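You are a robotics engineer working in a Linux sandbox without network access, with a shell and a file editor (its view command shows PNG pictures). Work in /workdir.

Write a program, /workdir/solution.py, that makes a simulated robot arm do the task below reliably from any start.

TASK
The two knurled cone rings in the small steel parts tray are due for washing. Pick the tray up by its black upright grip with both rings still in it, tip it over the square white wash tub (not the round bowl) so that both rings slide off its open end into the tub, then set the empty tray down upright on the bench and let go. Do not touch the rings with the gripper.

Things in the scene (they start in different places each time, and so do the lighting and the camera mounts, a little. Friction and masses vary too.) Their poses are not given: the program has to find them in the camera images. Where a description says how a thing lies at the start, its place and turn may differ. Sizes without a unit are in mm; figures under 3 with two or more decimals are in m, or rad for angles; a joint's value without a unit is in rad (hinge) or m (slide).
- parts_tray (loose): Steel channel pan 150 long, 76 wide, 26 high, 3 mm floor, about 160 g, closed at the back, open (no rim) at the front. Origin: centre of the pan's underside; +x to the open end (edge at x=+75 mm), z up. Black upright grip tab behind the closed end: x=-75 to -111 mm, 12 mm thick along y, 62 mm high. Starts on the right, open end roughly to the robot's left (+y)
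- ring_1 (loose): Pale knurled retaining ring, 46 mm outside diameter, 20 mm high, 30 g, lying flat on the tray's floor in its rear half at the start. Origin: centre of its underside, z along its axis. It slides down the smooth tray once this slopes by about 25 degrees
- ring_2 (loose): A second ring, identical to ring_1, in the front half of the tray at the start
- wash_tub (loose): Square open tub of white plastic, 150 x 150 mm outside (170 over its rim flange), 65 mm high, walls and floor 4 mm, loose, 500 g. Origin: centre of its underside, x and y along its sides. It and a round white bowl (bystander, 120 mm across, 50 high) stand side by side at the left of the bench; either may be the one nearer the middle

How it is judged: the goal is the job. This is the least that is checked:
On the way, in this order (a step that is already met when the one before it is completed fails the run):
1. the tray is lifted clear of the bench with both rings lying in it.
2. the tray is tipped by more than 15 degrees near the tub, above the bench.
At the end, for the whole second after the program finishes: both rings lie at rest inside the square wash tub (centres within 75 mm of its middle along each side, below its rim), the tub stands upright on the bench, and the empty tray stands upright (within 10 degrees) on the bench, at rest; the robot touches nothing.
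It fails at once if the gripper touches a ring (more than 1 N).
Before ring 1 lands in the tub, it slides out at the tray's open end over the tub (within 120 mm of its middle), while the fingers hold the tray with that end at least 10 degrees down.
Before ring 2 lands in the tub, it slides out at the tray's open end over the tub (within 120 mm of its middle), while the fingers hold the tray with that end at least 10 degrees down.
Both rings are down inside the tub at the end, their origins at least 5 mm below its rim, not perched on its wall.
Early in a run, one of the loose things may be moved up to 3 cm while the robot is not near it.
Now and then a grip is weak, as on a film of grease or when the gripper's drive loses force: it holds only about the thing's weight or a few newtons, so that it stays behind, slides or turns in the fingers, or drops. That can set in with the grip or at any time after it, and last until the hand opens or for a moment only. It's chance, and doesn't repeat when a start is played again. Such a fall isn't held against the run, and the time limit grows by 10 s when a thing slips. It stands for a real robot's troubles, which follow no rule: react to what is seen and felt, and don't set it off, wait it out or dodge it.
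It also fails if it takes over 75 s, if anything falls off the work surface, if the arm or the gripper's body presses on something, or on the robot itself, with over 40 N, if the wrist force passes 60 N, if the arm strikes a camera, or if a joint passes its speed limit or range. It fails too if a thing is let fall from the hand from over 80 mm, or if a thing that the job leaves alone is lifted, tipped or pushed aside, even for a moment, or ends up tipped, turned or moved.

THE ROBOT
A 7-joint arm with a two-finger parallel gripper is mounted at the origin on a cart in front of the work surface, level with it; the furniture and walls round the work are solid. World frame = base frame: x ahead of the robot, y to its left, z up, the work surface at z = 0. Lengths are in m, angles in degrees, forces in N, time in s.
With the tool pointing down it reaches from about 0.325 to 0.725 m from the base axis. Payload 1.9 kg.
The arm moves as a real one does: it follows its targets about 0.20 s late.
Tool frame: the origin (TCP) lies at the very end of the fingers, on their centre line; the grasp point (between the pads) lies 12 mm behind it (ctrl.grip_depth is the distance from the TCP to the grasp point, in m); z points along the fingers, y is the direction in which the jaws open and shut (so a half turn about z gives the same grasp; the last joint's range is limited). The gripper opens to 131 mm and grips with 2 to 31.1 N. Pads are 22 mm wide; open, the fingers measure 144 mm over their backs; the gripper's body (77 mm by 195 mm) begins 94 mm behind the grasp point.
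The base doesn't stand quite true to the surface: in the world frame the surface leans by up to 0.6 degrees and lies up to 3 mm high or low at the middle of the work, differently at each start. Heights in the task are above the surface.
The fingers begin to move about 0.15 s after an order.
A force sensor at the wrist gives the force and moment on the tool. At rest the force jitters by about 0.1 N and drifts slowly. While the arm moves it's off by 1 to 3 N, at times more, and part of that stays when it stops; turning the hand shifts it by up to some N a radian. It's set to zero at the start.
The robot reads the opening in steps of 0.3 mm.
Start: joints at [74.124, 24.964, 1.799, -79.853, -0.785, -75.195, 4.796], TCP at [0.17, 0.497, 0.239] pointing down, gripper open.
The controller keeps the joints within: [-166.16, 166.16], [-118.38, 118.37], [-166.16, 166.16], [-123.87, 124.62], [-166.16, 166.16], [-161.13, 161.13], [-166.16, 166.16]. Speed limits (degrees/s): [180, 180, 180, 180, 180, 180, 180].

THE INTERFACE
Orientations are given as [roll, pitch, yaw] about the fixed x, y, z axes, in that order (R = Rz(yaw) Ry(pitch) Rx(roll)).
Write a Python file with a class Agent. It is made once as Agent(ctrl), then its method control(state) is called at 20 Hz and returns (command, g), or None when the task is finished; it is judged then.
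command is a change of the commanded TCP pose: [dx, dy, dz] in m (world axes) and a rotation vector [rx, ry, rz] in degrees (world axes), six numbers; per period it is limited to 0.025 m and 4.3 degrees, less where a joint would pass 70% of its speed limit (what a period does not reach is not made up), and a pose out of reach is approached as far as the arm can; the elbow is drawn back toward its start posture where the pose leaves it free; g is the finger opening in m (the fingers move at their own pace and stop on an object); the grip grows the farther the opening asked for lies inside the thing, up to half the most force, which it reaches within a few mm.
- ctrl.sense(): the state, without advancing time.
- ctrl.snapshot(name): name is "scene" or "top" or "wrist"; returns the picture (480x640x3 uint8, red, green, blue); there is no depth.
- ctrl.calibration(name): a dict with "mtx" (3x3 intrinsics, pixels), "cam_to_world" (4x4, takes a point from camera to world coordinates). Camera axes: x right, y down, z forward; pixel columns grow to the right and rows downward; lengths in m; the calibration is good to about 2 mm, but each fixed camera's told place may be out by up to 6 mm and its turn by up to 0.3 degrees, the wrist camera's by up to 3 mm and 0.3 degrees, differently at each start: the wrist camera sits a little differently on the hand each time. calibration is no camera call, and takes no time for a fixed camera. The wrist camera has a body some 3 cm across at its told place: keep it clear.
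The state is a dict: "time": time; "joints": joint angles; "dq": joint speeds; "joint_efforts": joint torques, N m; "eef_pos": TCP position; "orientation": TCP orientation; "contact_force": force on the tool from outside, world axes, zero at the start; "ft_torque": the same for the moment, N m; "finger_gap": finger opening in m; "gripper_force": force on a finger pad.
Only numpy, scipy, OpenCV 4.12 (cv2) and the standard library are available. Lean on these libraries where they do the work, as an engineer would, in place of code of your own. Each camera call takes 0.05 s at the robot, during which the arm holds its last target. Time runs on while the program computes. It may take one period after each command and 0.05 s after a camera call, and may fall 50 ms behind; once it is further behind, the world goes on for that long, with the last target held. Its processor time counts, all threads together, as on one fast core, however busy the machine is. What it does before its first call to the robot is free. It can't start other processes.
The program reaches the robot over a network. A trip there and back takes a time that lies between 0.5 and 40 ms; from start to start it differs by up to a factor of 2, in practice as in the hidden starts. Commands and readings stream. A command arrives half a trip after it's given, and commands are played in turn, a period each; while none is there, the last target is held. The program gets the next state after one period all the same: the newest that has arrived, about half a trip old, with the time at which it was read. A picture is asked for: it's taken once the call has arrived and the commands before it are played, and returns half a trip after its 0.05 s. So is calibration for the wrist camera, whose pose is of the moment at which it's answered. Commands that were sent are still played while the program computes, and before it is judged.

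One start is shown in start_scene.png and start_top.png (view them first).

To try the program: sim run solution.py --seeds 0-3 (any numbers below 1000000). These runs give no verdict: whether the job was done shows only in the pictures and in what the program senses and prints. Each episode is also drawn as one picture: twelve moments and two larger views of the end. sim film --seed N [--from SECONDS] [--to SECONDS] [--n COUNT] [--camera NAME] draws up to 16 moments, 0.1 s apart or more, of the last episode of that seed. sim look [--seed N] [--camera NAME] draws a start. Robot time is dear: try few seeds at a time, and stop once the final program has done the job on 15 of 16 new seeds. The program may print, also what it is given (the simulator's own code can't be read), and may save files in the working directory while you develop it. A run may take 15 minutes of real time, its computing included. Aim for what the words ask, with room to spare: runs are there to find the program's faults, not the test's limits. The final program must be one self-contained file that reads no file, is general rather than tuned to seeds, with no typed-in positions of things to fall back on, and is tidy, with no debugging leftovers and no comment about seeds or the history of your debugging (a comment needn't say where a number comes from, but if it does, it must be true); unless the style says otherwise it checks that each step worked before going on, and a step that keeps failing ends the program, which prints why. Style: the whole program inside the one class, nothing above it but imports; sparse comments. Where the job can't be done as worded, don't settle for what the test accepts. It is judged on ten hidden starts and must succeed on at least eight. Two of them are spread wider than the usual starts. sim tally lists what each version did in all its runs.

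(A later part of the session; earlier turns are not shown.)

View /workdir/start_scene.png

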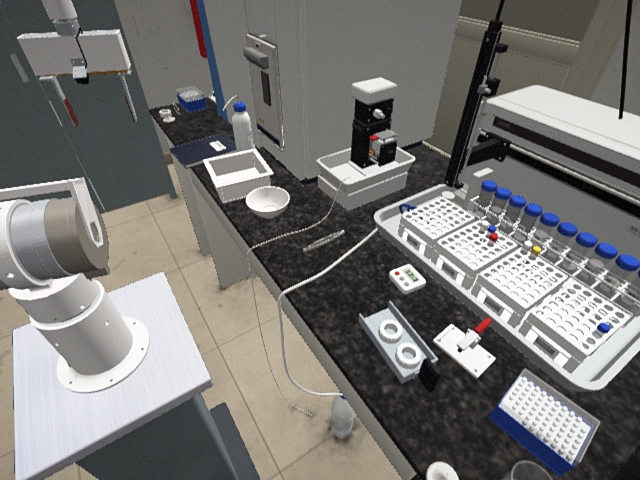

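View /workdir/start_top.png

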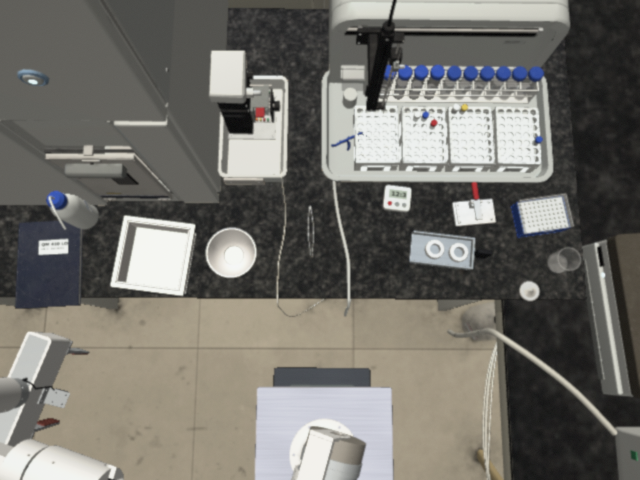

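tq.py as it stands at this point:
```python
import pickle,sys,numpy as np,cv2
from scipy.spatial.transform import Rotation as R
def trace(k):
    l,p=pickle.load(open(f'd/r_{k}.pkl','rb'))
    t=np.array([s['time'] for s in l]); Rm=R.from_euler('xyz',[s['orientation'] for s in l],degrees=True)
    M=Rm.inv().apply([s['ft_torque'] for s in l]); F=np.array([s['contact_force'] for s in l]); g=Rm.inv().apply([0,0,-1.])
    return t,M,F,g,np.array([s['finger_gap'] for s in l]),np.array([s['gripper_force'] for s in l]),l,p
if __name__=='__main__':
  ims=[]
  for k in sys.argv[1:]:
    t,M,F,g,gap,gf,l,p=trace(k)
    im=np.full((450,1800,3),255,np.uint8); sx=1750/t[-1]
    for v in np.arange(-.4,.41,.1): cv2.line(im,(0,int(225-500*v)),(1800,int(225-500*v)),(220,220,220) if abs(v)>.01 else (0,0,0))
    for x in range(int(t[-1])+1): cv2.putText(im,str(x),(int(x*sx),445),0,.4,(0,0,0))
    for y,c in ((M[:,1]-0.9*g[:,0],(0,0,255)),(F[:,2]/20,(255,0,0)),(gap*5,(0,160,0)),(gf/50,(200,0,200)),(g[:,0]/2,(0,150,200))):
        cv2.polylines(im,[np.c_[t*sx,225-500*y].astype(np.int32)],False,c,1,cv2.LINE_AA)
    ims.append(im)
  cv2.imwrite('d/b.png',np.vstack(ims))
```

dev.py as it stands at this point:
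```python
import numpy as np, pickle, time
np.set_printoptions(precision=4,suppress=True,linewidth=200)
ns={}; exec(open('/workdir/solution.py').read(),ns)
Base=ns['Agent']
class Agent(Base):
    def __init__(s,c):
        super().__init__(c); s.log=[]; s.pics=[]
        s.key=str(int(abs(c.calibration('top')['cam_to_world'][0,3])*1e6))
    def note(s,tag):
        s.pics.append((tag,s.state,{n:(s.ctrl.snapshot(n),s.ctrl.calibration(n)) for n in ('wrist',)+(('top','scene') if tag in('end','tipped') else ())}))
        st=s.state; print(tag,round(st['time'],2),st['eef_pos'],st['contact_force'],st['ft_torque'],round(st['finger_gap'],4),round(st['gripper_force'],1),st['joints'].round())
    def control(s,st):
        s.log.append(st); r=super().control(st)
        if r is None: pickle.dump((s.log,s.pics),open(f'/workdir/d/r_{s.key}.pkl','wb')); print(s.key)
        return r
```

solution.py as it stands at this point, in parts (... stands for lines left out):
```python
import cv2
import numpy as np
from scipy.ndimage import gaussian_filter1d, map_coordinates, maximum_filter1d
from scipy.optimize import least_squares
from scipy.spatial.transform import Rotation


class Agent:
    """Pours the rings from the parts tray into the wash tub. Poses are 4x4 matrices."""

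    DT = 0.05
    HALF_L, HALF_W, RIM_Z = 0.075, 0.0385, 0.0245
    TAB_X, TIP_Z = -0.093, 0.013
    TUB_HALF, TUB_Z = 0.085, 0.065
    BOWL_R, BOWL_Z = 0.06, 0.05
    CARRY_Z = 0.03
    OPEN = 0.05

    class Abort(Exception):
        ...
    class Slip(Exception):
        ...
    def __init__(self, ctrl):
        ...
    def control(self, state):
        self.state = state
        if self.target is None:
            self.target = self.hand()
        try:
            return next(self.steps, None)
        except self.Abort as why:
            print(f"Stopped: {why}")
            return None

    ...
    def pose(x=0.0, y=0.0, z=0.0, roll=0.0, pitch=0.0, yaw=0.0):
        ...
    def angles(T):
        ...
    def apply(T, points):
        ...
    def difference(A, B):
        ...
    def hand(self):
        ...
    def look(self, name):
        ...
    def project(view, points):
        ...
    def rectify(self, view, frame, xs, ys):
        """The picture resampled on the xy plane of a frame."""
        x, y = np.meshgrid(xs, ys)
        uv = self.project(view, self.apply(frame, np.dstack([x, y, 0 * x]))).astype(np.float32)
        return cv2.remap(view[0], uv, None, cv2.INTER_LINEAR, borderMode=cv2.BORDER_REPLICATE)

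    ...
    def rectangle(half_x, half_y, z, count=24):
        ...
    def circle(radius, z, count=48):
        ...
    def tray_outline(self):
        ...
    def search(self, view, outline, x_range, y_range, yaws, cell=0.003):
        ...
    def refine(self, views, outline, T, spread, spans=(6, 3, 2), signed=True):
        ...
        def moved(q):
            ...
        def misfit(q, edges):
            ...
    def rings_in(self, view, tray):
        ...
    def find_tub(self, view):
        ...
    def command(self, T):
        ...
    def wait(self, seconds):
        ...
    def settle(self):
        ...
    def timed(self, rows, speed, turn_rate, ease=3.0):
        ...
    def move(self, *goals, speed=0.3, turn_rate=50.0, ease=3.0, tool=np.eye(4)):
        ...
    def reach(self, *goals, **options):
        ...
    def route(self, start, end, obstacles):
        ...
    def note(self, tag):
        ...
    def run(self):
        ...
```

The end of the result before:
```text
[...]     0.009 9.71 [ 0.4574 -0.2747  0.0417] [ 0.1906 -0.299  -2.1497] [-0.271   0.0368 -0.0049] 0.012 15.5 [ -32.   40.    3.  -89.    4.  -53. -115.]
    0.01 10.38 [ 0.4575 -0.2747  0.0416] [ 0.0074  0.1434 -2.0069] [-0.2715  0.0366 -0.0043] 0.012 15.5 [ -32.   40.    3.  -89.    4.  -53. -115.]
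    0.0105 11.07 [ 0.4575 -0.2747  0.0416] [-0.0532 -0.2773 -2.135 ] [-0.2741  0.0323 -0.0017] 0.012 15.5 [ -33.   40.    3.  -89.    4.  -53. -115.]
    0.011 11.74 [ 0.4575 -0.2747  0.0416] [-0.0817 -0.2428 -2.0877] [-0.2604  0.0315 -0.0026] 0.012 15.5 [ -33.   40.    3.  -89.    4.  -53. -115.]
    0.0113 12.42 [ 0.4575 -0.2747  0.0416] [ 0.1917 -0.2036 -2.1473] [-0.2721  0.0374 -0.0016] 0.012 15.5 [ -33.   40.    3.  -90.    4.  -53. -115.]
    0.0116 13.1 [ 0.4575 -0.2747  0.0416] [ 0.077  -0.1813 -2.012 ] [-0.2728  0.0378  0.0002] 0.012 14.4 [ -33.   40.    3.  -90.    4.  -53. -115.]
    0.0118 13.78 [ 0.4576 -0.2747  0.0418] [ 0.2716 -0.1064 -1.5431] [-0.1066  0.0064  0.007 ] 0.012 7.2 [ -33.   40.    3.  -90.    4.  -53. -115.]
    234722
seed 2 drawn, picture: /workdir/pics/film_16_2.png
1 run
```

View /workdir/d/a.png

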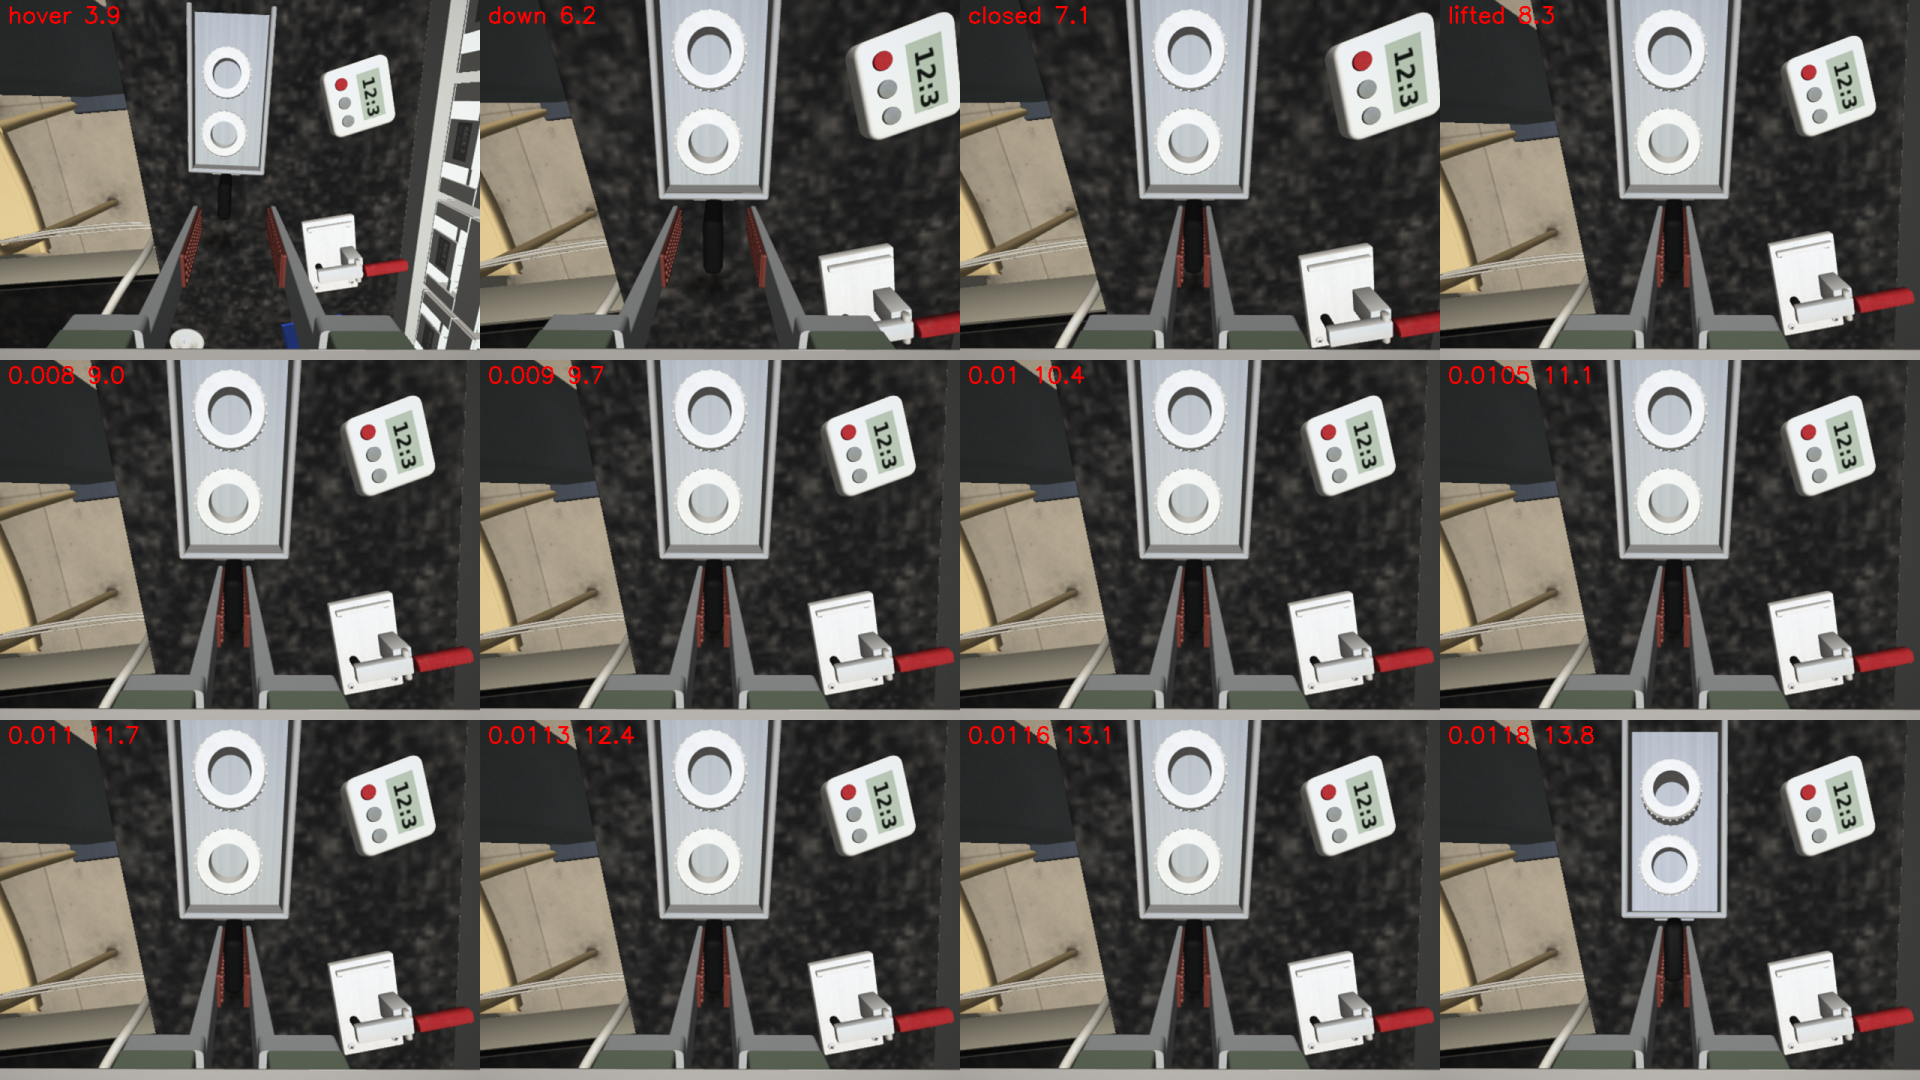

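```bash
cd /workdir; cat > solution.py <<'E'
import cv2
import numpy as np
from scipy.ndimage import gaussian_filter1d, map_coordinates, maximum_filter1d
from scipy.optimize import differential_evolution, least_squares
from scipy.spatial.transform import Rotation


class Agent:
    """Pours the rings from the parts tray into the wash tub.

    Poses are 4x4 matrices, angles are in degrees, and a positive pitch lowers the tray's open end.
    The foot is the point of the tray's underside below the grip; the nose is its open end.
    """

    DT = 0.05
    HALF_L, HALF_W, RIM_Z = 0.075, 0.0385, 0.0245
    TAB_X, TIP_Z = -0.092, 0.009
    TUB_HALF, TUB_INNER, TUB_Z = 0.085, 0.071, 0.065
    BOWL_R, BOWL_Z = 0.06, 0.05
    CARRY_Z, CLEARANCE = 0.03, 0.018
    LANE_X = 0.43  # the hand keeps to this line near the tub, clear of the cabinet
    OPEN = 0.038

    class Abort(Exception):
        pass

    class Slip(Exception):
        pass

    def __init__(self, ctrl):
        cv2.setNumThreads(1)
        self.ctrl = ctrl
        self.state = self.target = self.tub = self.bowl = None
        self.opening = self.OPEN
        self.grasp = self.pose(self.TAB_X, 0, self.TIP_Z, roll=180)
        self.foot, self.nose = self.pose(self.TAB_X), self.pose(self.HALF_L)
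        self.held = np.linalg.inv(self.grasp)
        self.outline, self.edges = self.tray_model()
        self.moments = []
        self.poured = False
        self.steps = self.run()

    def control(self, state):
        self.state = state
        hand = self.hand()
        if self.target is None:
            self.target = hand
        # Moment about the jaw axis, less the part that comes from leaning the hand.
        self.moments.append(hand[:3, 1] @ state["ft_torque"] + 0.9 * hand[2, 0])
        try:
            return next(self.steps, None)
        except self.Abort as why:
            print(f"Stopped: {why}")
            return None

    # Geometry

    @staticmethod
    def pose(x=0.0, y=0.0, z=0.0, roll=0.0, pitch=0.0, yaw=0.0):
        T = np.eye(4)
        T[:3, :3] = Rotation.from_euler("xyz", [roll, pitch, yaw], degrees=True).as_matrix()
        T[:3, 3] = x, y, z
        return T

    @staticmethod
    def angles(T):
        return Rotation.from_matrix(T[:3, :3]).as_euler("xyz", degrees=True)

    @staticmethod
    def apply(T, points):
        return points @ T[:3, :3].T + T[:3, 3]

    @staticmethod
    def difference(A, B):
        """The step from B to A: a shift and a rotation vector."""
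        turn = Rotation.from_matrix(A[:3, :3] @ B[:3, :3].T).as_rotvec(degrees=True)
        return np.r_[A[:3, 3] - B[:3, 3], turn]

    def near(self, A, B, shift, turn):
        step = self.difference(A, B)
        return np.linalg.norm(step[:3]) < shift and np.linalg.norm(step[3:]) < turn

    def flat(self, T):
        return self.pose(*T[:2, 3], yaw=self.angles(T)[2])

    def hand(self):
        return self.pose(*self.state["eef_pos"], *self.state["orientation"])

    def tray(self):
        return self.hand() @ self.held

    def over_tub(self, tray):
        nose = (np.linalg.inv(self.tub) @ tray @ self.nose)[:2, 3]
        return np.abs(nose).max() < self.TUB_INNER - 0.012

    def heights_below(self, foot, margin):
        """Distances along the tray from its foot, and the height of the vessel below each."""
        lengths = np.linspace(-0.02, 0.17, 20)
        spots = self.apply(self.flat(foot), np.array([[[s, w, 0] for w in (-0.04, 0, 0.04)] for s in lengths]))
        bowl = np.linalg.norm(spots - self.bowl[:3, 3], axis=2).min(1) < self.BOWL_R + margin
        tub = np.abs(self.apply(np.linalg.inv(self.tub), spots)).max(2).min(1) < self.TUB_HALF + margin
        return lengths, np.maximum(bowl * self.BOWL_Z, tub * self.TUB_Z)

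    def over_bench(self, tray):
        return not self.heights_below(tray @ self.foot, 0.012)[1].any()

    def route(self, start, end):
        """Tray poses from start to end, low and nose up so that a slip would not spill the rings."""
        a, b = (np.r_[(T @ self.foot)[:2, 3], self.angles(T)[2]] for T in (start, end))
        plan = np.linspace(a, b, int(np.linalg.norm(b[:2] - a[:2]) / 0.01) + 2)
        heights, slopes = [], []
        for x, y, yaw in plan:
            lengths, below = self.heights_below(self.pose(x, y, yaw=yaw), 0.03)
            need = np.maximum(below + self.CLEARANCE, self.CARRY_Z)
            heights.append((need - 0.27 * np.maximum(lengths, 0)).max())
            slopes.append(max(((need - heights[-1])[3:] / lengths[3:]).max(), 0.08))
        pitches = -np.degrees(np.arctan(gaussian_filter1d(maximum_filter1d(slopes, 9), 2)))
        return [self.pose(x, y, z, 0, pitch, yaw) @ np.linalg.inv(self.foot)
                for (x, y, yaw), z, pitch in zip(plan, heights, pitches)]

    def pouring_pose(self, pitch):
        """The tray with its nose over the tub; as it tips it also rolls the hand away from the cabinet."""
        x, y = self.tub[0, 3] - 0.01, self.tub[1, 3]
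        yaw = np.degrees(np.arccos(np.clip((x - self.LANE_X) / 0.19, 0, 0.45)))
        share = np.clip(pitch / 38, 0, 1)
        nose = self.pose(-0.025, 0, self.TUB_Z + self.CLEARANCE - 0.014 * share, -10 * share, pitch)
        return self.pose(x, y, yaw=yaw) @ nose @ np.linalg.inv(self.nose)

    # Vision. An outline is points and normals, the normals pointing from bright to dark.

    @staticmethod
    def rectangle(half_x, half_y, z, count=24):
        points, normals = [], []
        for nx, ny in ((1, 0), (-1, 0), (0, 1), (0, -1)):
            for s in np.linspace(-0.88, 0.88, round(count * (half_y if nx else half_x) / half_x)):
                points.append([half_x * (nx or s), half_y * (ny or s), z])
                normals.append([nx, ny, 0.0])
        return np.array(points), np.array(normals)

    @staticmethod
    def circle(radius, z, count=48):
        a = np.linspace(0, 2 * np.pi, count, endpoint=False)
        normals = np.c_[np.cos(a), np.sin(a), 0 * a]
        return radius * normals + [0, 0, z], normals

    def tray_model(self):
        """The tray's outer outline, and the same with the edges of its shaded inner walls."""
        outer, normals = self.rectangle(self.HALF_L, self.HALF_W, self.RIM_Z)
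        walled = normals[:, 0] <= 0
        outer[~walled, 2] = 0.003
        outer[normals[:, 0] < 0, 0] -= 0.001
        out = normals[walled]
        rim = outer[walled] - 0.005 * out
        floor = outer[walled] - 0.0036 * out - [0, 0, self.RIM_Z - 0.003]
        return (outer, normals), (np.vstack([outer, rim, floor]), np.vstack([normals, -out, out]))

    def look(self, name):
        """A view: the grey picture and its projection matrix."""
        grey = cv2.cvtColor(self.ctrl.snapshot(name), cv2.COLOR_RGB2GRAY).astype(np.float32)
        calibration = self.ctrl.calibration(name)
        return grey, np.asarray(calibration["mtx"]) @ np.linalg.inv(calibration["cam_to_world"])[:3]

    @staticmethod
    def project(view, points):
        q = points @ view[1][:, :3].T + view[1][:, 3]
        return q[..., :2] / np.maximum(q[..., 2:], 1e-3)

    @staticmethod
    def edge_field(image, blur, softness):
        slope = np.dstack(np.gradient(cv2.GaussianBlur(image, (0, 0), blur))[::-1])
        return slope / (np.linalg.norm(slope, axis=2, keepdims=True) + softness)

    def rectify(self, view, frame, xs, ys):
        """The picture resampled on the xy plane of a frame."""
        x, y = np.meshgrid(xs, ys)
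        uv = self.project(view, self.apply(frame, np.dstack([x, y, 0 * x]))).astype(np.float32)
        return cv2.remap(view[0], uv, None, cv2.INTER_LINEAR, borderMode=cv2.BORDER_REPLICATE)

    def search_upright(self, view, outline, x_range, y_range, yaws, cell=0.003):
        """Score and pose of the best match of an outline standing on the bench."""
        points, normals = outline
        reach = int(np.linalg.norm(points[:, :2], axis=1).max() / cell) + 2
        xs, ys = (np.arange(lo - reach * cell, hi + reach * cell, cell) for lo, hi in (x_range, y_range))
        field = self.edge_field(self.rectify(view, self.pose(z=np.median(points[:, 2])), xs, ys), 1.0, 10)
        best = (-1.0, None)
        for yaw in yaws:
            turn = self.pose(yaw=yaw)
            cols, rows = np.round(self.apply(turn, points)[:, :2] / cell).astype(int).T + reach
            kernel = np.zeros((2 * reach + 1, 2 * reach + 1, 2), np.float32)
            np.add.at(kernel, (rows, cols), -self.apply(turn, normals)[:, :2] / len(points))
            _, score, _, (col, row) = cv2.minMaxLoc(cv2.matchTemplate(field, kernel, cv2.TM_CCORR))
            if score > best[0]:
                best = (score, self.pose(xs[col + reach], ys[row + reach], yaw=yaw))
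        return best

    def search_tilted(self, view, frame, bounds, seed):
        """The best match of the tray within bounds on its six coordinates in a frame."""
        points, normals = (part[::2] for part in self.edges)
        field = self.edge_field(view[0], 1.2, 6) + 0.5 * self.edge_field(view[0], 4.0, 3)
        local = (None, view[1] @ frame)

        def cost(q):
            turns = Rotation.from_euler("xyz", q[3:].T, degrees=True).as_matrix().transpose(0, 2, 1)
            uv, out = (self.project(local, p @ turns + q[:3].T[:, None]) for p in (points, points + 0.001 * normals))
            n = (out - uv) / (np.linalg.norm(out - uv, axis=2, keepdims=True) + 1e-9)
            return (cv2.remap(field, uv.astype(np.float32), None, cv2.INTER_LINEAR) * n).sum(2).mean(1)

        best = differential_evolution(cost, bounds, strategy="randtobest1bin", popsize=50, maxiter=70, rng=seed,
                                      recombination=0.9, polish=False, vectorized=True, updating="deferred")
        return frame @ self.pose(*best.x)

    def refine(self, view, outline, T, spread, spans=(4, 2)):
        """Fits an outline to the edges near it; spread says how far each of its own axes may give.

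        Returns the share of the outline in view that lies on an edge, and the pose.
        """
        points, normals = outline
        spread = np.array(spread, float)
        free = np.flatnonzero(spread)

        def moved(q):
            step = np.zeros(6)
            step[free] = q * spread[free]
            return T @ self.pose(*step)

        def misfit(q, model, seen, n):
            return np.r_[((self.project(view, self.apply(moved(q), model)) - seen) * n).sum(1), q]

        q = np.zeros(len(free))
        for span in spans:
            uv, out, along = (self.project(view, self.apply(moved(q), points + 0.001 * d))
                              for d in (0, normals, np.cross(normals, [0, 0, 1])))
            n = (along - uv)[:, ::-1] * [1, -1]
            n *= (np.sign(((out - uv) * n).sum(1)) / (np.linalg.norm(n, axis=1) + 1e-9))[:, None]
            offsets = np.arange(-span - 1, span + 1.01, 0.25)
            lines = uv[:, None] + offsets[:, None] * n[:, None]
            profile = map_coordinates(view[0], [lines[..., 1], lines[..., 0]], order=1, cval=np.nan)
            in_view = np.isfinite(profile).all(1)
            fall = gaussian_filter1d(np.nan_to_num(profile[:, :-8] - profile[:, 8:]), 1.5, axis=1)
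            offsets = offsets[4:-4]
            peak = (fall * (1 - 0.5 * (offsets / span) ** 2)).argmax(1)
            ok = in_view & (fall[np.arange(len(fall)), peak] > 14)
            seen = uv + offsets[peak, None] * n
            fit = least_squares(misfit, q, args=(points[ok], seen[ok], n[ok]), loss="cauchy",
                                f_scale=span / 3, max_nfev=8)
            q = fit.x
        return (np.abs(fit.fun[:-len(q)]) < 1.2).sum() / max(in_view.sum(), len(points) / 2), moved(q)

    def count_rings(self, view, tray):
        cell, half = 0.001, 24
        xs, ys = np.arange(-0.078, 0.09, cell), np.arange(-0.038, 0.038, cell)
        radius = np.hypot(*np.mgrid[-half:half + 1, -half:half + 1]) * cell
        ring = ((radius > 0.013) & (radius < 0.022)).astype(np.float32)
        tops = self.rectify(view, tray @ self.pose(z=0.023), xs, ys)
        match = cv2.matchTemplate(tops, ring, cv2.TM_CCOEFF_NORMED).max(0)
        self.debug("rings", np.sort(match[(match == maximum_filter1d(match, 71))])[::-1][:3])
        return int(((match == maximum_filter1d(match, 71)) & (match > 0.45)).sum())

    def find_vessels(self, view):
        """Updates the tub and the bowl, each if it is in plain view; says whether the tub was."""
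        left = (0.36, 0.58), (0.05, 0.6)
        bowl_score, bowl = self.search_upright(view, self.circle(self.BOWL_R, self.BOWL_Z), *left, [0])
        rim = self.rectangle(self.TUB_HALF, self.TUB_HALF, self.TUB_Z)
        tub_score, tub = self.search_upright(view, rim, *left, range(-45, 45, 5))
        if bowl_score > 0.55:
            self.bowl = bowl
        if tub_score > 0.55:
            self.tub = self.refine(view, rim, tub, [0.01, 0.01, 0, 0, 0, 5], (3, 2))[1]
        self.debug("vessels", tub_score, tub[:3, 3], self.angles(tub)[2], bowl_score, bowl[:3, 3])
        return tub_score > 0.55

    def find_tray(self, view, guess, reach):
        """The tray near a guess, standing on the bench or leaning on something; None if unseen."""
        x, y, yaw = *guess[:2, 3], self.angles(guess)[2]
        _, tray = self.search_upright(view, self.outline, (x - reach, x + reach), (y - reach, y + reach),
                                      yaw + np.arange(-28, 29, 4))
        support, tray = self.refine(view, self.outline, tray, [0.01, 0.01, 0.005, 0, 0, 5], (8, 4, 2))
        self.debug("upright", support, tray[:3, 3], self.angles(tray))
        if support > 0.8 and abs(tray[2, 3]) < 0.012:
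            return tray
        bounds = [(-reach, reach), (-0.04, 0.04), (0, 0.08), (-20, 20), (-40, 55), (-20, 20)]
        fits = []
        for seed in range(4):
            tray = self.search_tilted(view, self.flat(guess), bounds, seed)
            fits.append(self.refine(view, self.edges, tray, [0.01, 0.01, 0.01, 5, 5, 5]))
            self.debug("tilted", fits[-1][0], fits[-1][1][:3, 3], self.angles(fits[-1][1]))
            if fits[-1][0] > 0.7:
                break
        support, tray = max(fits, key=lambda fit: fit[0])
        return tray if support > 0.5 else None

    def find_held_tray(self, view):
        """The tray between the fingers, where it can only slide and pitch; None if unseen."""
        spread = [0.005, 0, 0.005, 0, 3, 0]
        best = self.refine(view, self.edges, self.tray(), spread)
        self.debug("held", best[0], self.difference(np.linalg.inv(self.tray()) @ best[1], np.eye(4)))
        if best[0] < 0.7:
            bounds = [(-0.06, 0.025), (0, 0), (-0.1, 0.02), (0, 0), (-10, 50), (0, 0)]
            tray = self.search_tilted(view, self.hand() @ np.linalg.inv(self.grasp), bounds, 0)
            best = max(best, self.refine(view, self.edges, tray, spread), key=lambda fit: fit[0])
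            self.debug("held2", best[0], self.difference(np.linalg.inv(self.tray()) @ best[1], np.eye(4)))
        return best[1] if best[0] > 0.4 else None

    # Motion

    def command(self, T):
        step = self.difference(T, self.target)
        self.target = T
        return step, self.opening

    def wait(self, seconds):
        for _ in range(round(seconds / self.DT)):
            yield self.command(self.target)

    def settle(self):
        yield from self.wait(0.25)
        for _ in range(12):
            if np.abs(self.state["dq"]).max() < 1.0:
                break
            yield from self.wait(self.DT)

    def path(self, poses, speed, turn_rate, ease=3):
        """One pose per period along a smoothed line through the poses."""
        rows = np.array([np.r_[T[:3, 3], self.angles(T)] for T in poses])
        rows[:, 3:] = np.unwrap(rows[:, 3:], period=360, axis=0)
        legs = np.diff(rows, axis=0)
        seconds = np.maximum(np.linalg.norm(legs[:, :3], axis=1) / speed,
                             np.linalg.norm(legs[:, 3:], axis=1) / turn_rate)
        ticks = np.r_[0, np.cumsum(seconds / self.DT + 1e-6)]
        times = np.arange(1 - 2 * ease, np.ceil(ticks[-1]) + 2 * ease + 1)
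        rows = np.array([np.interp(times, ticks, column) for column in rows.T]).T
        return [self.pose(*row) for row in gaussian_filter1d(rows, ease, axis=0, mode="nearest", truncate=2)]

    def move(self, *goals, speed=0.3, guard=15.0):
        """Moves the hand through the goals; says whether it arrived without meeting a force above guard."""
        rest = np.array(self.state["contact_force"])
        for _ in range(3):
            for T in self.path([self.target, *goals], speed, 50):
                yield self.command(T)
                if np.linalg.norm(self.state["contact_force"] - rest) > guard:
                    self.debug("guard", self.state["contact_force"])
                    yield self.command(self.hand())
                    yield from self.settle()
                    self.target = self.hand()
                    return False
            yield from self.settle()
            if self.near(self.hand(), goals[-1], 0.004, 1.5):
                return True
            self.debug("short", self.difference(goals[-1], self.hand()))
            self.target, goals = self.hand(), goals[-1:]
        return False

    def carry(self, *goals, speed=0.22, turn_rate=40.0, pivot=None, aloft=True):
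        """Takes the tray through the goals, stopping to look whenever the grip feels different."""
        pivot = self.foot if pivot is None else pivot
        tool = self.held @ pivot
        remaining = self.path([self.target @ tool, *(T @ pivot for T in goals)], speed, turn_rate)
        del self.moments[:-8]
        while remaining:
            yield self.command(remaining.pop(0) @ np.linalg.inv(tool))
            if not self.gripping() or (aloft and self.load_fell()):
                self.debug("suspect", np.array(self.moments[-12:]))
                yield from self.check_hold()
                remaining = self.path([self.target @ tool, *remaining], speed, turn_rate, ease=2)

    def gripping(self):
        return 0.009 < self.state["finger_gap"] < 0.015 and self.state["gripper_force"] > 8

    def load_fell(self):
        """Whether the tray's overhang has just stopped pulling on the wrist."""
        if len(self.moments) < 8:
            return False
        return min(self.moments[-2:]) - np.median(self.moments[-14:-4]) > (0.07 if self.poured else 0.1)

    def check_hold(self):
        """Confirms at rest that the tray sits in the fingers as before, and returns the wrist view."""
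        yield from self.settle()
        self.note("check")
        if self.state["finger_gap"] < 0.009:
            raise self.Slip("the tray fell from the fingers")
        view = self.look("wrist")
        tray = self.find_held_tray(view)
        if tray is None:
            raise self.Slip("the tray is not seen in the fingers")
        if not self.near(tray @ self.foot, self.tray() @ self.foot, 0.007, 4):
            self.held = np.linalg.inv(self.hand()) @ tray
            raise self.Slip("the tray moved in the fingers")
        if not self.gripping():
            raise self.Slip("the grip lost its force")
        self.moments.clear()
        return view

    # The job

    def debug(self, *args):
        pass

    def note(self, tag):
        pass

    def above(self, tray, distance=0.08):
        return tray @ self.pose(z=distance) @ self.grasp

    def inspect(self, guess, *via):
        """Looks at the loose tray from above its grip; returns its pose and the rings in it."""
        distance, reach = 0.08, 0.08
        for _ in range(4):
            if not (yield from self.move(*via, self.above(guess, distance), speed=0.4)):
                self.debug("not reached")
            via = ()
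            self.note("inspect")
            view = self.look("wrist")
            tray = self.find_tray(view, guess, reach)
            if tray is None:
                distance, reach = distance + 0.04, 0.12
            elif distance < 0.1 and self.near(tray, guess, 0.025, 12):
                return tray, self.count_rings(view, tray)
            else:
                guess, distance, reach = tray, 0.08, 0.04
        raise self.Abort("the wrist camera cannot find the tray")

    def grip(self, tray):
        self.held = np.linalg.inv(self.grasp)
        yield from self.move(self.above(tray, 0.065))
        if not (yield from self.move(tray @ self.grasp, speed=0.08, guard=6)):
            raise self.Slip("the fingers did not get down to the grip")
        self.opening = 0.0
        yield from self.wait(0.6)
        self.note("closed")
        if not self.gripping():
            raise self.Slip("the fingers did not close firmly on the grip")

    def lift(self):
        tray = self.target @ self.held
        if self.over_tub(tray) and self.angles(tray)[1] > 0:
            rise = self.TUB_Z + self.CLEARANCE - (tray @ self.nose)[2, 3]
            goal = self.pose(z=max(rise, 0.01)) @ tray
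        else:
            goal = self.route(tray, tray)[0]
        yield from self.carry(goal, speed=0.1, aloft=False)
        yield from self.check_hold()

    def pour(self):
        tray = self.target @ self.held
        if not self.over_tub(tray):
            yield from self.carry(*self.route(tray, self.pouring_pose(0)))
            yield from self.check_hold()
        pitch = self.angles(self.target @ self.held)[1]
        if pitch < 20:
            yield from self.carry(self.pouring_pose(max(pitch, 3)), self.pouring_pose(22), pivot=self.nose)
        for pitch in (38, 44, 50):
            yield from self.carry(self.pouring_pose(pitch), turn_rate=20, pivot=self.nose)
            yield from self.wait(0.3)
            view = yield from self.check_hold()
            if self.count_rings(view, self.tray()) == 0:
                self.poured = True
                return
        print("The rings do not slide off the tray.")

    def put_back(self, home):
        tray = self.target @ self.held
        if self.over_tub(tray):
            tray = self.pouring_pose(3)
            yield from self.carry(tray, pivot=self.nose)
        yield from self.carry(*self.route(tray, home))
        yield from self.check_hold()
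        yield from self.lower(home)

    def lower(self, tray):
        yield from self.move((self.pose(z=0.01) @ tray) @ np.linalg.inv(self.held), speed=0.08, guard=6)
        yield from self.move(tray @ np.linalg.inv(self.held), speed=0.03, guard=5)

    def handle(self, home):
        """Does what is left of the job with the tray in the fingers."""
        for last_try in (False, True):
            try:
                yield from self.lift()
                if not self.poured:
                    yield from self.pour()
                yield from self.put_back(home)
                return
            except self.Slip as why:
                # With nowhere to stand the tray, see whether the grip holds it as it now hangs.
                if last_try or not self.gripping() or self.over_bench(self.tray()):
                    raise
                print(f"Trying to go on: {why}.")

    def rest_tray(self, home):
        """Lays down a tray that the fingers can no longer carry; returns about where it lies."""
        self.held = np.linalg.inv(self.grasp)
        tray = self.target @ self.held
        if self.state["finger_gap"] < 0.009:
            foot = tray @ self.foot
            return self.pose(z=min(foot[2, 3], 0.09)) @ self.flat(foot) @ np.linalg.inv(self.foot)
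        if self.over_tub(tray):
            # Like a ramp, nose on the tub's floor and underside on its rim.
            ramp = self.pose(*self.tub[:2, 3], yaw=self.angles(tray)[2]) @ self.pose(0.03, 0, 0.008, pitch=30)
            tray = ramp @ np.linalg.inv(self.nose)
            yield from self.move(tray @ self.grasp, speed=0.08, guard=8)
            return self.tray()
        if not self.over_bench(tray):
            way = []
            for step in self.route(tray, home):
                way.append(step @ self.grasp)
                if self.over_bench(step):
                    break
            yield from self.move(*way, speed=0.08, guard=8)
        foot = self.flat(self.target @ self.held @ self.foot)
        tray = self.pose(z=home[2, 3]) @ foot @ np.linalg.inv(self.foot)
        yield from self.lower(tray)
        return tray

    def let_go(self):
        self.opening = self.OPEN
        yield from self.wait(0.5)
        if self.state["finger_gap"] < self.OPEN - 0.01:
            yield from self.wait(1.0)
        if self.state["finger_gap"] < self.OPEN - 0.01:
            raise self.Abort("the fingers do not open")
        return self.target @ self.pose(z=-0.07)

    def run(self):
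        for _ in range(3):
            top = self.look("top")
            score, tray = self.search_upright(top, self.outline, (0.36, 0.6), (-0.45, 0.1), range(35, 146, 5))
            if self.find_vessels(top) and self.bowl is not None and score > 0.45:
                break
            yield from self.wait(0.5)
        else:
            raise self.Abort("the top camera does not show the tray, the tub and the bowl")
        tray, rings = yield from self.inspect(tray, self.pose(self.LANE_X, 0.2, 0.2, 180, 0, 80))
        home = tray
        for attempt in range(5):
            try:
                yield from self.grip(tray)
                if attempt == 0:
                    self.find_vessels(self.look("top"))
                yield from self.handle(home)
                tray = home
            except self.Slip as why:
                print(f"Taking a new grip: {why}.")
                if self.opening == 0:
                    tray = yield from self.rest_tray(home)
            clear = yield from self.let_go()
            tray, rings = yield from self.inspect(tray, clear)
            if self.poured and not rings and self.near(self.flat(tray), tray, 0.012, 5) and self.near(tray, home, 0.06, 30):
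                self.note("end")
                print("Done.")
                return
        raise self.Abort("the job is not done after five grips")
E
cat > t2.py <<'E'
import pickle,glob,os,numpy as np,time,cv2,sys
np.set_printoptions(precision=4,suppress=True,linewidth=200)
from solution import Agent
class C:
    def snapshot(s,n): return s.d[n][0]
    def calibration(s,n): return s.d[n][1]
c=C(); a=Agent(c); a.debug=lambda *x:print('   ',*x)
a.grasp=a.pose(-0.093,0,0.013,180); a.held=np.linalg.inv(a.grasp)
for k in (251282,261794,234722):
    l,p=pickle.load(open(f'd/r_{k}.pkl','rb'))
    for tag,st,d in p:
        if tag in('down','0.008','0.009','0.01','0.0105','0.011','0.0113'): continue
        c.d=d;a.state=st; v=a.look('wrist'); t=time.time(); print(k,tag)
        if tag in('hover','end'):
            g=a.flat(a.tray()); T=a.find_tray(v,g,0.08)
            for sd in range(2):
                T2=a.search_tilted(v,g,[(-.08,.08),(-0.04, 0.04), (0, 0.08), (-20, 20), (-40, 55), (-20, 20)],sd); s,T2=a.refine(v,a.edges,T2,[.01,.01,.01,5,5,5]); print('    DE',s,T2[:3,3],a.angles(T2))
        else: T=a.find_held_tray(v)
        if T is not None: a.count_rings(v,T)
        print('    t',round(time.time()-t,2))
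E
OMP_NUM_THREADS=1 python3 t2.py
```

```text
251282 hover
    upright 1.0 [ 0.4412 -0.1537  0.0042] [  0.       0.     106.0985]
    DE 1.0 [ 0.441  -0.1534  0.0052] [  0.4271   0.7929 106.1425]
    DE 1.0 [ 0.4409 -0.1534  0.0052] [  0.4756   0.7829 106.1278]
    rings [0.807  0.6973]
    t 0.73
251282 closed
    held 0.930379746835443 [ 0.0015  0.      0.0013  0.     -0.7046  0.    ]
    rings [0.7016 0.5723]
    t 0.01
251282 lifted
    held 0.9050632911392406 [ 0.0015 -0.      0.0012 -0.     -0.6604  0.    ]
    rings [0.7878 0.6668]
    t 0.01
251282 attub
    held 0.8417721518987342 [ 0.0017  0.      0.0008  0.     -0.0204  0.    ]
    rings [0.8079 0.652 ]
    t 0.01
251282 tipped
    held 0.7531645569620253 [ 0.001  -0.     -0.0002  0.      0.3098 -0.    ]
    rings [0.3209 0.2297]
    t 0.01
251282 level
    held 0.9050632911392406 [ 0.0012 -0.     -0.0004  0.      0.6883  0.    ]
    rings [0.3029 0.2303]
    t 0.01
251282 back
    held 0.9367088607594937 [ 0.0008  0.      0.0001 -0.      0.3625  0.    ]
    rings [0.3099 0.2283]
    t 0.01
251282 setdown
    held 0.9177215189873418 [ 0.0015  0.      0.0009 -0.     -0.3769  0.    ]
    rings [0.3122 0.2258]
    t 0.01
251282 end
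    upright 1.0 [ 0.4412 -0.1537  0.0044] [  0.      0.    106.168]
    DE 1.0 [ 0.441  -0.1535  0.0055] [  0.3187   0.9077 106.2041]
    DE 1.0 [ 0.441  -0.1535  0.0055] [  0.3432   0.9466 106.2077]
    rings [0.3125 0.3009]
    t 0.71
261794 hover
    upright 0.9722222222222222 [ 0.4555 -0.0972  0.0019] [  0.       0.     106.9306]
    DE 0.984375 [ 0.4553 -0.0971  0.003 ] [  0.604    0.5277 106.9694]
    DE 0.6979166666666666 [ 0.4492 -0.0946  0.0165] [ 16.3006   0.6197 106.8072]
    rings [0.864  0.8365]
    t 0.73
261794 closed
    held 0.5609756097560976 [-0.0027  0.     -0.0061  0.     -2.49    0.    ]
    held2 0.5609756097560976 [-0.0027  0.     -0.0061  0.     -2.49    0.    ]
    rings [0.7386 0.714 ]
    t 0.13
261794 lifted
    held 0.5670731707317073 [-0.003   0.     -0.008  -0.     -1.5538  0.    ]
    held2 0.5670731707317073 [-0.003   0.     -0.008  -0.     -1.5538  0.    ]
    rings [0.7319 0.6989]
    t 0.09
261794 attub
    held 0.4817073170731707 [-0.0026 -0.     -0.0068  0.     -2.1113  0.    ]
    held2 0.4817073170731707 [-0.0026 -0.     -0.0068  0.     -2.1113  0.    ]
    rings [0.7448 0.7021]
    t 0.1
261794 tipped
    held 0.3860759493670886 [ 0.001   0.      0.006  -0.     -3.0196  0.    ]
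    held2 0.5 [-0.0047  0.     -0.0119 -0.     -1.0338  0.    ]
    rings [0.3115 0.2304]
    t 0.12
261794 level
    held 0.5454545454545454 [ 0.0038  0.      0.0092  0.      1.4099 -0.    ]
    held2 0.5454545454545454 [ 0.0038  0.      0.0092  0.      1.4099 -0.    ]
    rings [0.3162 0.23  ]
    t 0.11
261794 back
    held 0.5792682926829268 [-0.004   0.     -0.0107  0.     -0.2515 -0.    ]
    held2 0.5792682926829268 [-0.004   0.     -0.0107  0.     -0.2515 -0.    ]
    rings [0.3118 0.2225]
    t 0.11
261794 setdown
    held 0.5670731707317073 [-0.0034  0.     -0.0091  0.     -1.4543 -0.    ]
    held2 0.5764705882352941 [-0.0038 -0.     -0.0103  0.     -1.0246  0.    ]
    rings [0.3126 0.2428]
    t 0.1
261794 end
    upright 0.9861111111111112 [ 0.4531 -0.0983  0.002 ] [  0.       0.     106.9528]
    DE 0.9895833333333334 [ 0.4529 -0.0982  0.0031] [  0.6787   1.0004 107.0185]
    DE 0.984375 [ 0.4529 -0.0982  0.003 ] [  0.6748   0.8469 107.017 ]
    rings [0.3162 0.2959]
    t 0.77
234722 hover
    upright 1.0 [ 0.4699 -0.1812 -0.0008] [ 0.      0.     82.5928]
    DE 1.0 [ 0.4699 -0.1809  0.0001] [ 0.1212  0.312  82.596 ]
    DE 0.7248677248677249 [ 0.4755 -0.1778  0.0137] [-13.9924   0.6329  82.6844]
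    rings [0.8081 0.7368]
    t 0.64
234722 closed
    held 1.0 [ 0.0012  0.      0.0022  0.     -0.4804  0.    ]
    rings [0.7386 0.6557]
    t 0.01
234722 lifted
    held 1.0 [ 0.0012  0.      0.0021 -0.     -0.3875 -0.    ]
    rings [0.7558 0.6525]
    t 0.01
234722 0.0116
    held 1.0 [ 0.0011  0.      0.0019 -0.     -0.3591 -0.    ]
    rings [0.7554 0.6512]
    t 0.01
234722 0.0118
    held 0.4012345679012346 [-0.0017  0.     -0.0045  0.     -6.9092  0.    ]
    held2 0.8229166666666666 [-0.0108  0.     -0.025   0.     17.0142 -0.    ]
    rings [0.6634 0.657 ]
    t 0.09
```

```bash
cd /workdir; python3 - <<'E'
s=open('solution.py').read()
s=s.replace("self.held = np.linalg.inv(self.grasp)\n        self.outline","self.held = self.seated = np.linalg.inv(self.grasp)\n        self.outline")
s=s.replace("self.hand() @ np.linalg.inv(self.grasp), bounds, 0)","self.hand() @ self.seated, bounds, 0)")
s=s.replace("spread = [0.005, 0, 0.005, 0, 3, 0]","spread = [0.005, 0.001, 0.005, 0, 3, 0.3]")
s=s.replace("if fits[-1][0] > 0.7:","if fits[-1][0] > 0.85:")
s=s.replace("""        self.held = np.linalg.inv(self.grasp)
        yield from self.move(self.above(tray, 0.065))""","""        self.held = self.seated = np.linalg.inv(self.grasp)
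        yield from self.move(self.above(tray, 0.065))""")
s=s.replace("""did not close firmly on the grip")
""","""did not close firmly on the grip")
        view = self.look("wrist")
        _, tray = self.refine(view, self.outline, self.tray(), [0.005, 0.005, 0, 0, 0, 1], (8, 4))
        support, tray = self.refine(view, self.edges, tray, [0.005, 0.005, 0.002, 0, 0.5, 1])
        self.debug("seated", support, self.difference(np.linalg.inv(self.tray()) @ tray, np.eye(4)))
        if support < 0.4:
            raise self.Slip("the tray is not seen in the fingers")
        self.held = self.seated = np.linalg.inv(self.hand()) @ tray
""")
s=s.replace("""        self.held = np.linalg.inv(self.grasp)
        tray = self.target @ self.held
        if self.state""","""        self.held = self.seated
        tray = self.target @ self.held
        if self.state""")
open('solution.py','w').write(s)
E
cat > dev.py <<'E'
import numpy as np, pickle, time, json
np.set_printoptions(precision=3,suppress=True,linewidth=200)
ns={}; exec(open('/workdir/solution.py').read(),ns)
Base=ns['Agent']
class Agent(Base):
    def __init__(s,c):
        super().__init__(c); s.log=[]; s.pics=[]; s.t0=None; s.over=False; s.weak=False
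        s.key=str(int(abs(c.calibration('top')['cam_to_world'][0,3])*1e6))
        s.spec=json.load(open('/workdir/d/spec.json')).get(s.key); print(s.key,s.spec)
    def debug(s,*a): print(' ',round(s.state['time'],1),*[round(x,2) if isinstance(x,float) else x for x in a])
    def look(s,n):
        im=s.ctrl.snapshot(n); cal=s.ctrl.calibration(n); s.pics.append((n,s.state,{n:(im,cal)}))
        import cv2
        return cv2.cvtColor(im,cv2.COLOR_RGB2GRAY).astype(np.float32), cal['mtx']@np.linalg.inv(cal['cam_to_world'])[:3]
    def control(s,st):
        s.log.append(st); st=dict(st)
        if s.weak and st['gripper_force']>0.2: st['gripper_force']=15.5
        r=super().control(st)
        if r is None:
            s.look('top'); s.look('scene'); print('j7',min(x['joints'][6] for x in s.log).round(),'j4',max(x['joints'][3] for x in s.log).round())
            pickle.dump((s.log,s.pics),open(f'/workdir/d/r_{s.key}.pkl','wb')); return r
        if s.spec and not s.over:
            if s.t0 is None and st['gripper_force']>5: s.t0=st['time']
            if s.t0 is not None and st['time']-s.t0>s.spec[0]:
                if not s.weak: print('  WEAK',st['time'],st['eef_pos'])
                s.weak=True
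                if r[1]>0 or st['time']-s.t0>s.spec[0]+s.spec[2] or st['gripper_force']<0.05: s.over=True; s.weak=False; print('  weak over',st['time'])
                else: r=(r[0],s.spec[1])
        return r
E
echo '{"251282":[0.1,0.01192,99],"261794":[2.6,0.01192,99],"234722":[5.5,0.01192,99]}' > d/spec.json; sim run dev.py --seeds 0-2
```

```text
seed 0: ran (34.53 s, 0.28 s of it while the program computed)
  peaks (forces smoothed over 0.04 s; joint_speed as a share of its limit): {'wrist_N': 6.58, 'joint_speed': 0.41}
  printed:
    251282 [0.1, 0.01192, 99]
      0.0 vessels 0.81 [0.471 0.287 0.   ] 0.0 0.79 [0.483 0.47  0.   ]
      3.8 upright 1.0 [ 0.441 -0.154  0.004] [  0.      0.    106.097]
      3.8 rings [0.802 0.699]
      WEAK 6.9833 [ 0.469 -0.24   0.016]
      7.1 seated 1.0 [ 0.    -0.    -0.002  0.    -0.047  0.317]
      7.1 vessels 0.81 [0.474 0.272 0.   ] 0.0 0.79 [0.483 0.47  0.   ]
      8.5 held 0.42 [-0.002  0.    -0.006  0.01  -4.623  0.251]
      8.5 held2 0.93 [-0.01  -0.    -0.022 -0.008 15.026 -0.069]
    Taking a new grip: the tray moved in the fingers.
      9.8 short [-0.002 -0.002 -0.003 -0.422  0.037  0.066]
      11.6 guard [-2.18   0.807  4.996]
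      weak over 11.925
      13.6 upright 1.0 [ 0.441 -0.155  0.004] [  0.      0.    106.357]
      13.6 rings [0.807 0.698]
      16.9 seated 1.0 [ 0.001 -0.001  0.001  0.    -0.242  0.104]
      18.2 held 1.0 [-0.    -0.     0.     0.    -0.04   0.005]
      20.7 held 0.94 [ 0.    -0.    -0.    -0.    -0.146 -0.105]
      24.4 held 0.86 [-0.     0.    -0.001 -0.     0.457  0.106]
      24.4 rings [0.321 0.226]
      28.9 held 1.0 [-0.     0.    -0.001 -0.     0.72   0.076]
      33.0 upright 1.0 [ 0.441 -0.155  0.005] [  0.      0.    106.152]
      33.0 rings [0.307 0.299]
    Done.
    j7 -133.0 j4 -80.0
seed 1: ran (38.73 s, 0.41 s of it while the program computed)
  peaks (forces smoothed over 0.04 s; joint_speed as a share of its limit): {'wrist_N': 6.28, 'joint_speed': 0.42}
  printed:
    261794 [2.6, 0.01192, 99]
      0.0 vessels 0.83 [0.456 0.419 0.   ] -5.0 0.79 [0.459 0.224 0.   ]
      3.5 upright 0.97 [ 0.455 -0.097  0.002] [  0.      0.    106.912]
      3.5 rings [0.86  0.835]
      6.9 seated 0.98 [ 0.002  0.002  0.002 -0.    -0.368 -0.136]
      6.9 vessels 0.82 [0.48 0.41 0.  ] -5.0 0.78 [0.459 0.224 0.   ]
      8.2 held 0.99 [-0.     0.    -0.    -0.001  0.361  0.197]
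      WEAK 9.2667 [ 0.473 -0.09   0.038]
      9.6 suspect [-0.228 -0.2   -0.206 -0.227 -0.208 -0.224 -0.215 -0.233 -0.231 -0.247 -0.079  0.021]
      10.1 held 0.29 [-0.002 -0.    -0.007 -0.01  -5.39  -0.205]
      10.1 held2 0.95 [-0.021  0.    -0.039  0.019 26.543  0.081]
    Trying to go on: the tray moved in the fingers.
      11.8 held 0.26 [ 0.002 -0.    -0.009 -0.028 -7.257 -0.445]
      11.8 held2 0.86 [-0.02   0.    -0.039  0.082 25.064  0.25 ]
    Taking a new grip: the tray moved in the fingers.
      14.8 guard [-0.738  0.242  5.071]
      15.9 guard [-0.838 -0.573  5.995]
      weak over 16.35
      17.9 upright 0.96 [0.451 0.073 0.01 ] [ 0.     0.    96.513]
      17.9 rings [0.759 0.754]
      21.2 seated 0.97 [ 0.002  0.002  0.003 -0.002 -4.703 -0.042]
      22.5 held 0.97 [ 0.    -0.     0.     0.    -0.038  0.074]
      24.8 held 0.82 [ 0.     0.    -0.    -0.    -0.414 -0.038]
      28.3 held 0.89 [-0.001  0.    -0.004 -0.002  1.308  0.173]
      28.3 rings [0.307 0.225]
      33.1 held 0.99 [-0.002  0.    -0.004 -0.002  2.456  0.104]
      37.2 upright 0.99 [ 0.456 -0.099  0.002] [  0.      0.    106.988]
      37.2 rings [0.308 0.297]
    Done.
    j7 -132.0 j4 -64.0
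seed 2: ran (42.37 s, 3.25 s of it while the program computed)
  peaks (forces smoothed over 0.04 s; joint_speed as a share of its limit): {'wrist_N': 25.21, 'joint_speed': 0.34}
  printed:
    234722 [5.5, 0.01192, 99]
      0.0 vessels 0.83 [0.474 0.419 0.   ] 10.0 0.77 [0.468 0.206 0.   ]
      3.9 upright 1.0 [ 0.47  -0.181 -0.001] [ 0.     0.    82.591]
      3.9 rings [0.79  0.735]
      7.8 seated 1.0 [ 0.001 -0.     0.001  0.    -0.345  0.153]
      7.8 vessels 0.82 [0.489 0.428 0.   ] 10.0 0.78 [0.468 0.206 0.   ]
      9.2 held 1.0 [-0.    -0.    -0.    -0.    -0.103 -0.12 ]
      12.6 held 0.88 [ 0.    -0.     0.    -0.    -0.197 -0.105]
      WEAK 13.075 [0.43  0.239 0.078]
      13.4 suspect [-0.188 -0.193 -0.192 -0.19  -0.197 -0.196 -0.199 -0.2   -0.198 -0.205 -0.068  0.052]
      14.0 held 0.72 [-0.003  0.    -0.011 -0.012  4.649  0.294]
    Trying to go on: the tray moved in the fingers.
      15.1 held 0.87 [-0.003 -0.    -0.01   0.022  6.6   -0.38 ]
    Taking a new grip: the tray moved in the fingers.
      16.7 guard [-5.82  -0.817  4.312]
      weak over 17.2833
      18.4 guard [-21.561  -2.546  -3.857]
      18.9 not reached
      18.9 upright 0.54 [0.467 0.34  0.001] [ 0.     0.    75.799]
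      18.9 tilted 0.65 [0.477 0.388 0.038] [-12.267  24.842  79.229]
      18.9 tilted 0.65 [0.477 0.388 0.038] [-12.327  24.809  79.215]
      18.9 tilted 0.65 [0.477 0.388 0.038] [-12.241  24.739  79.224]
      18.9 tilted 0.65 [0.477 0.388 0.038] [-12.263  24.728  79.222]
      21.0 guard [ 1.245  0.793 -3.168]
      21.6 not reached
      21.6 upright 0.58 [ 0.472  0.361 -0.   ] [ 0.     0.    75.685]
      21.6 tilted 0.65 [0.477 0.389 0.039] [-12.364  24.922  79.298]
      21.6 tilted 0.64 [0.477 0.389 0.039] [-12.338  24.914  79.295]
      21.6 tilted 0.65 [0.477 0.389 0.039] [-12.363  24.908  79.287]
      21.6 tilted 0.65 [0.477 0.389 0.038] [-12.308  24.865  79.277]
      21.6 rings [0.599 0.309]
      26.7 seated 0.49 [-0.001  0.002  0.001 -0.008 -2.29  -0.403]
      28.4 held 0.76 [ 0.003 -0.002  0.006 -0.001  1.514  0.087]
    Trying to go on: the tray moved in the fingers.
      29.5 held 0.88 [ 0.001 -0.     0.001 -0.002  1.043  0.239]
      31.4 held 0.93 [ 0.001 -0.     0.001 -0.001  0.357  0.289]
      31.4 rings [0.32  0.226]
      36.8 held 0.99 [ 0.001 -0.     0.001 -0.002  1.295  0.205]
      40.9 upright 1.0 [ 0.47 -0.18 -0.  ] [ 0.     0.    82.904]
      40.9 rings [0.305 0.289]
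    Done.
    j7 -115.0 j4 -45.0
seed 0 drawn, picture: /workdir/pics/film_19_0.png
seed 1 drawn, picture: /workdir/pics/film_19_1.png
seed 2 drawn, picture: /workdir/pics/film_19_2.png
3 run
```

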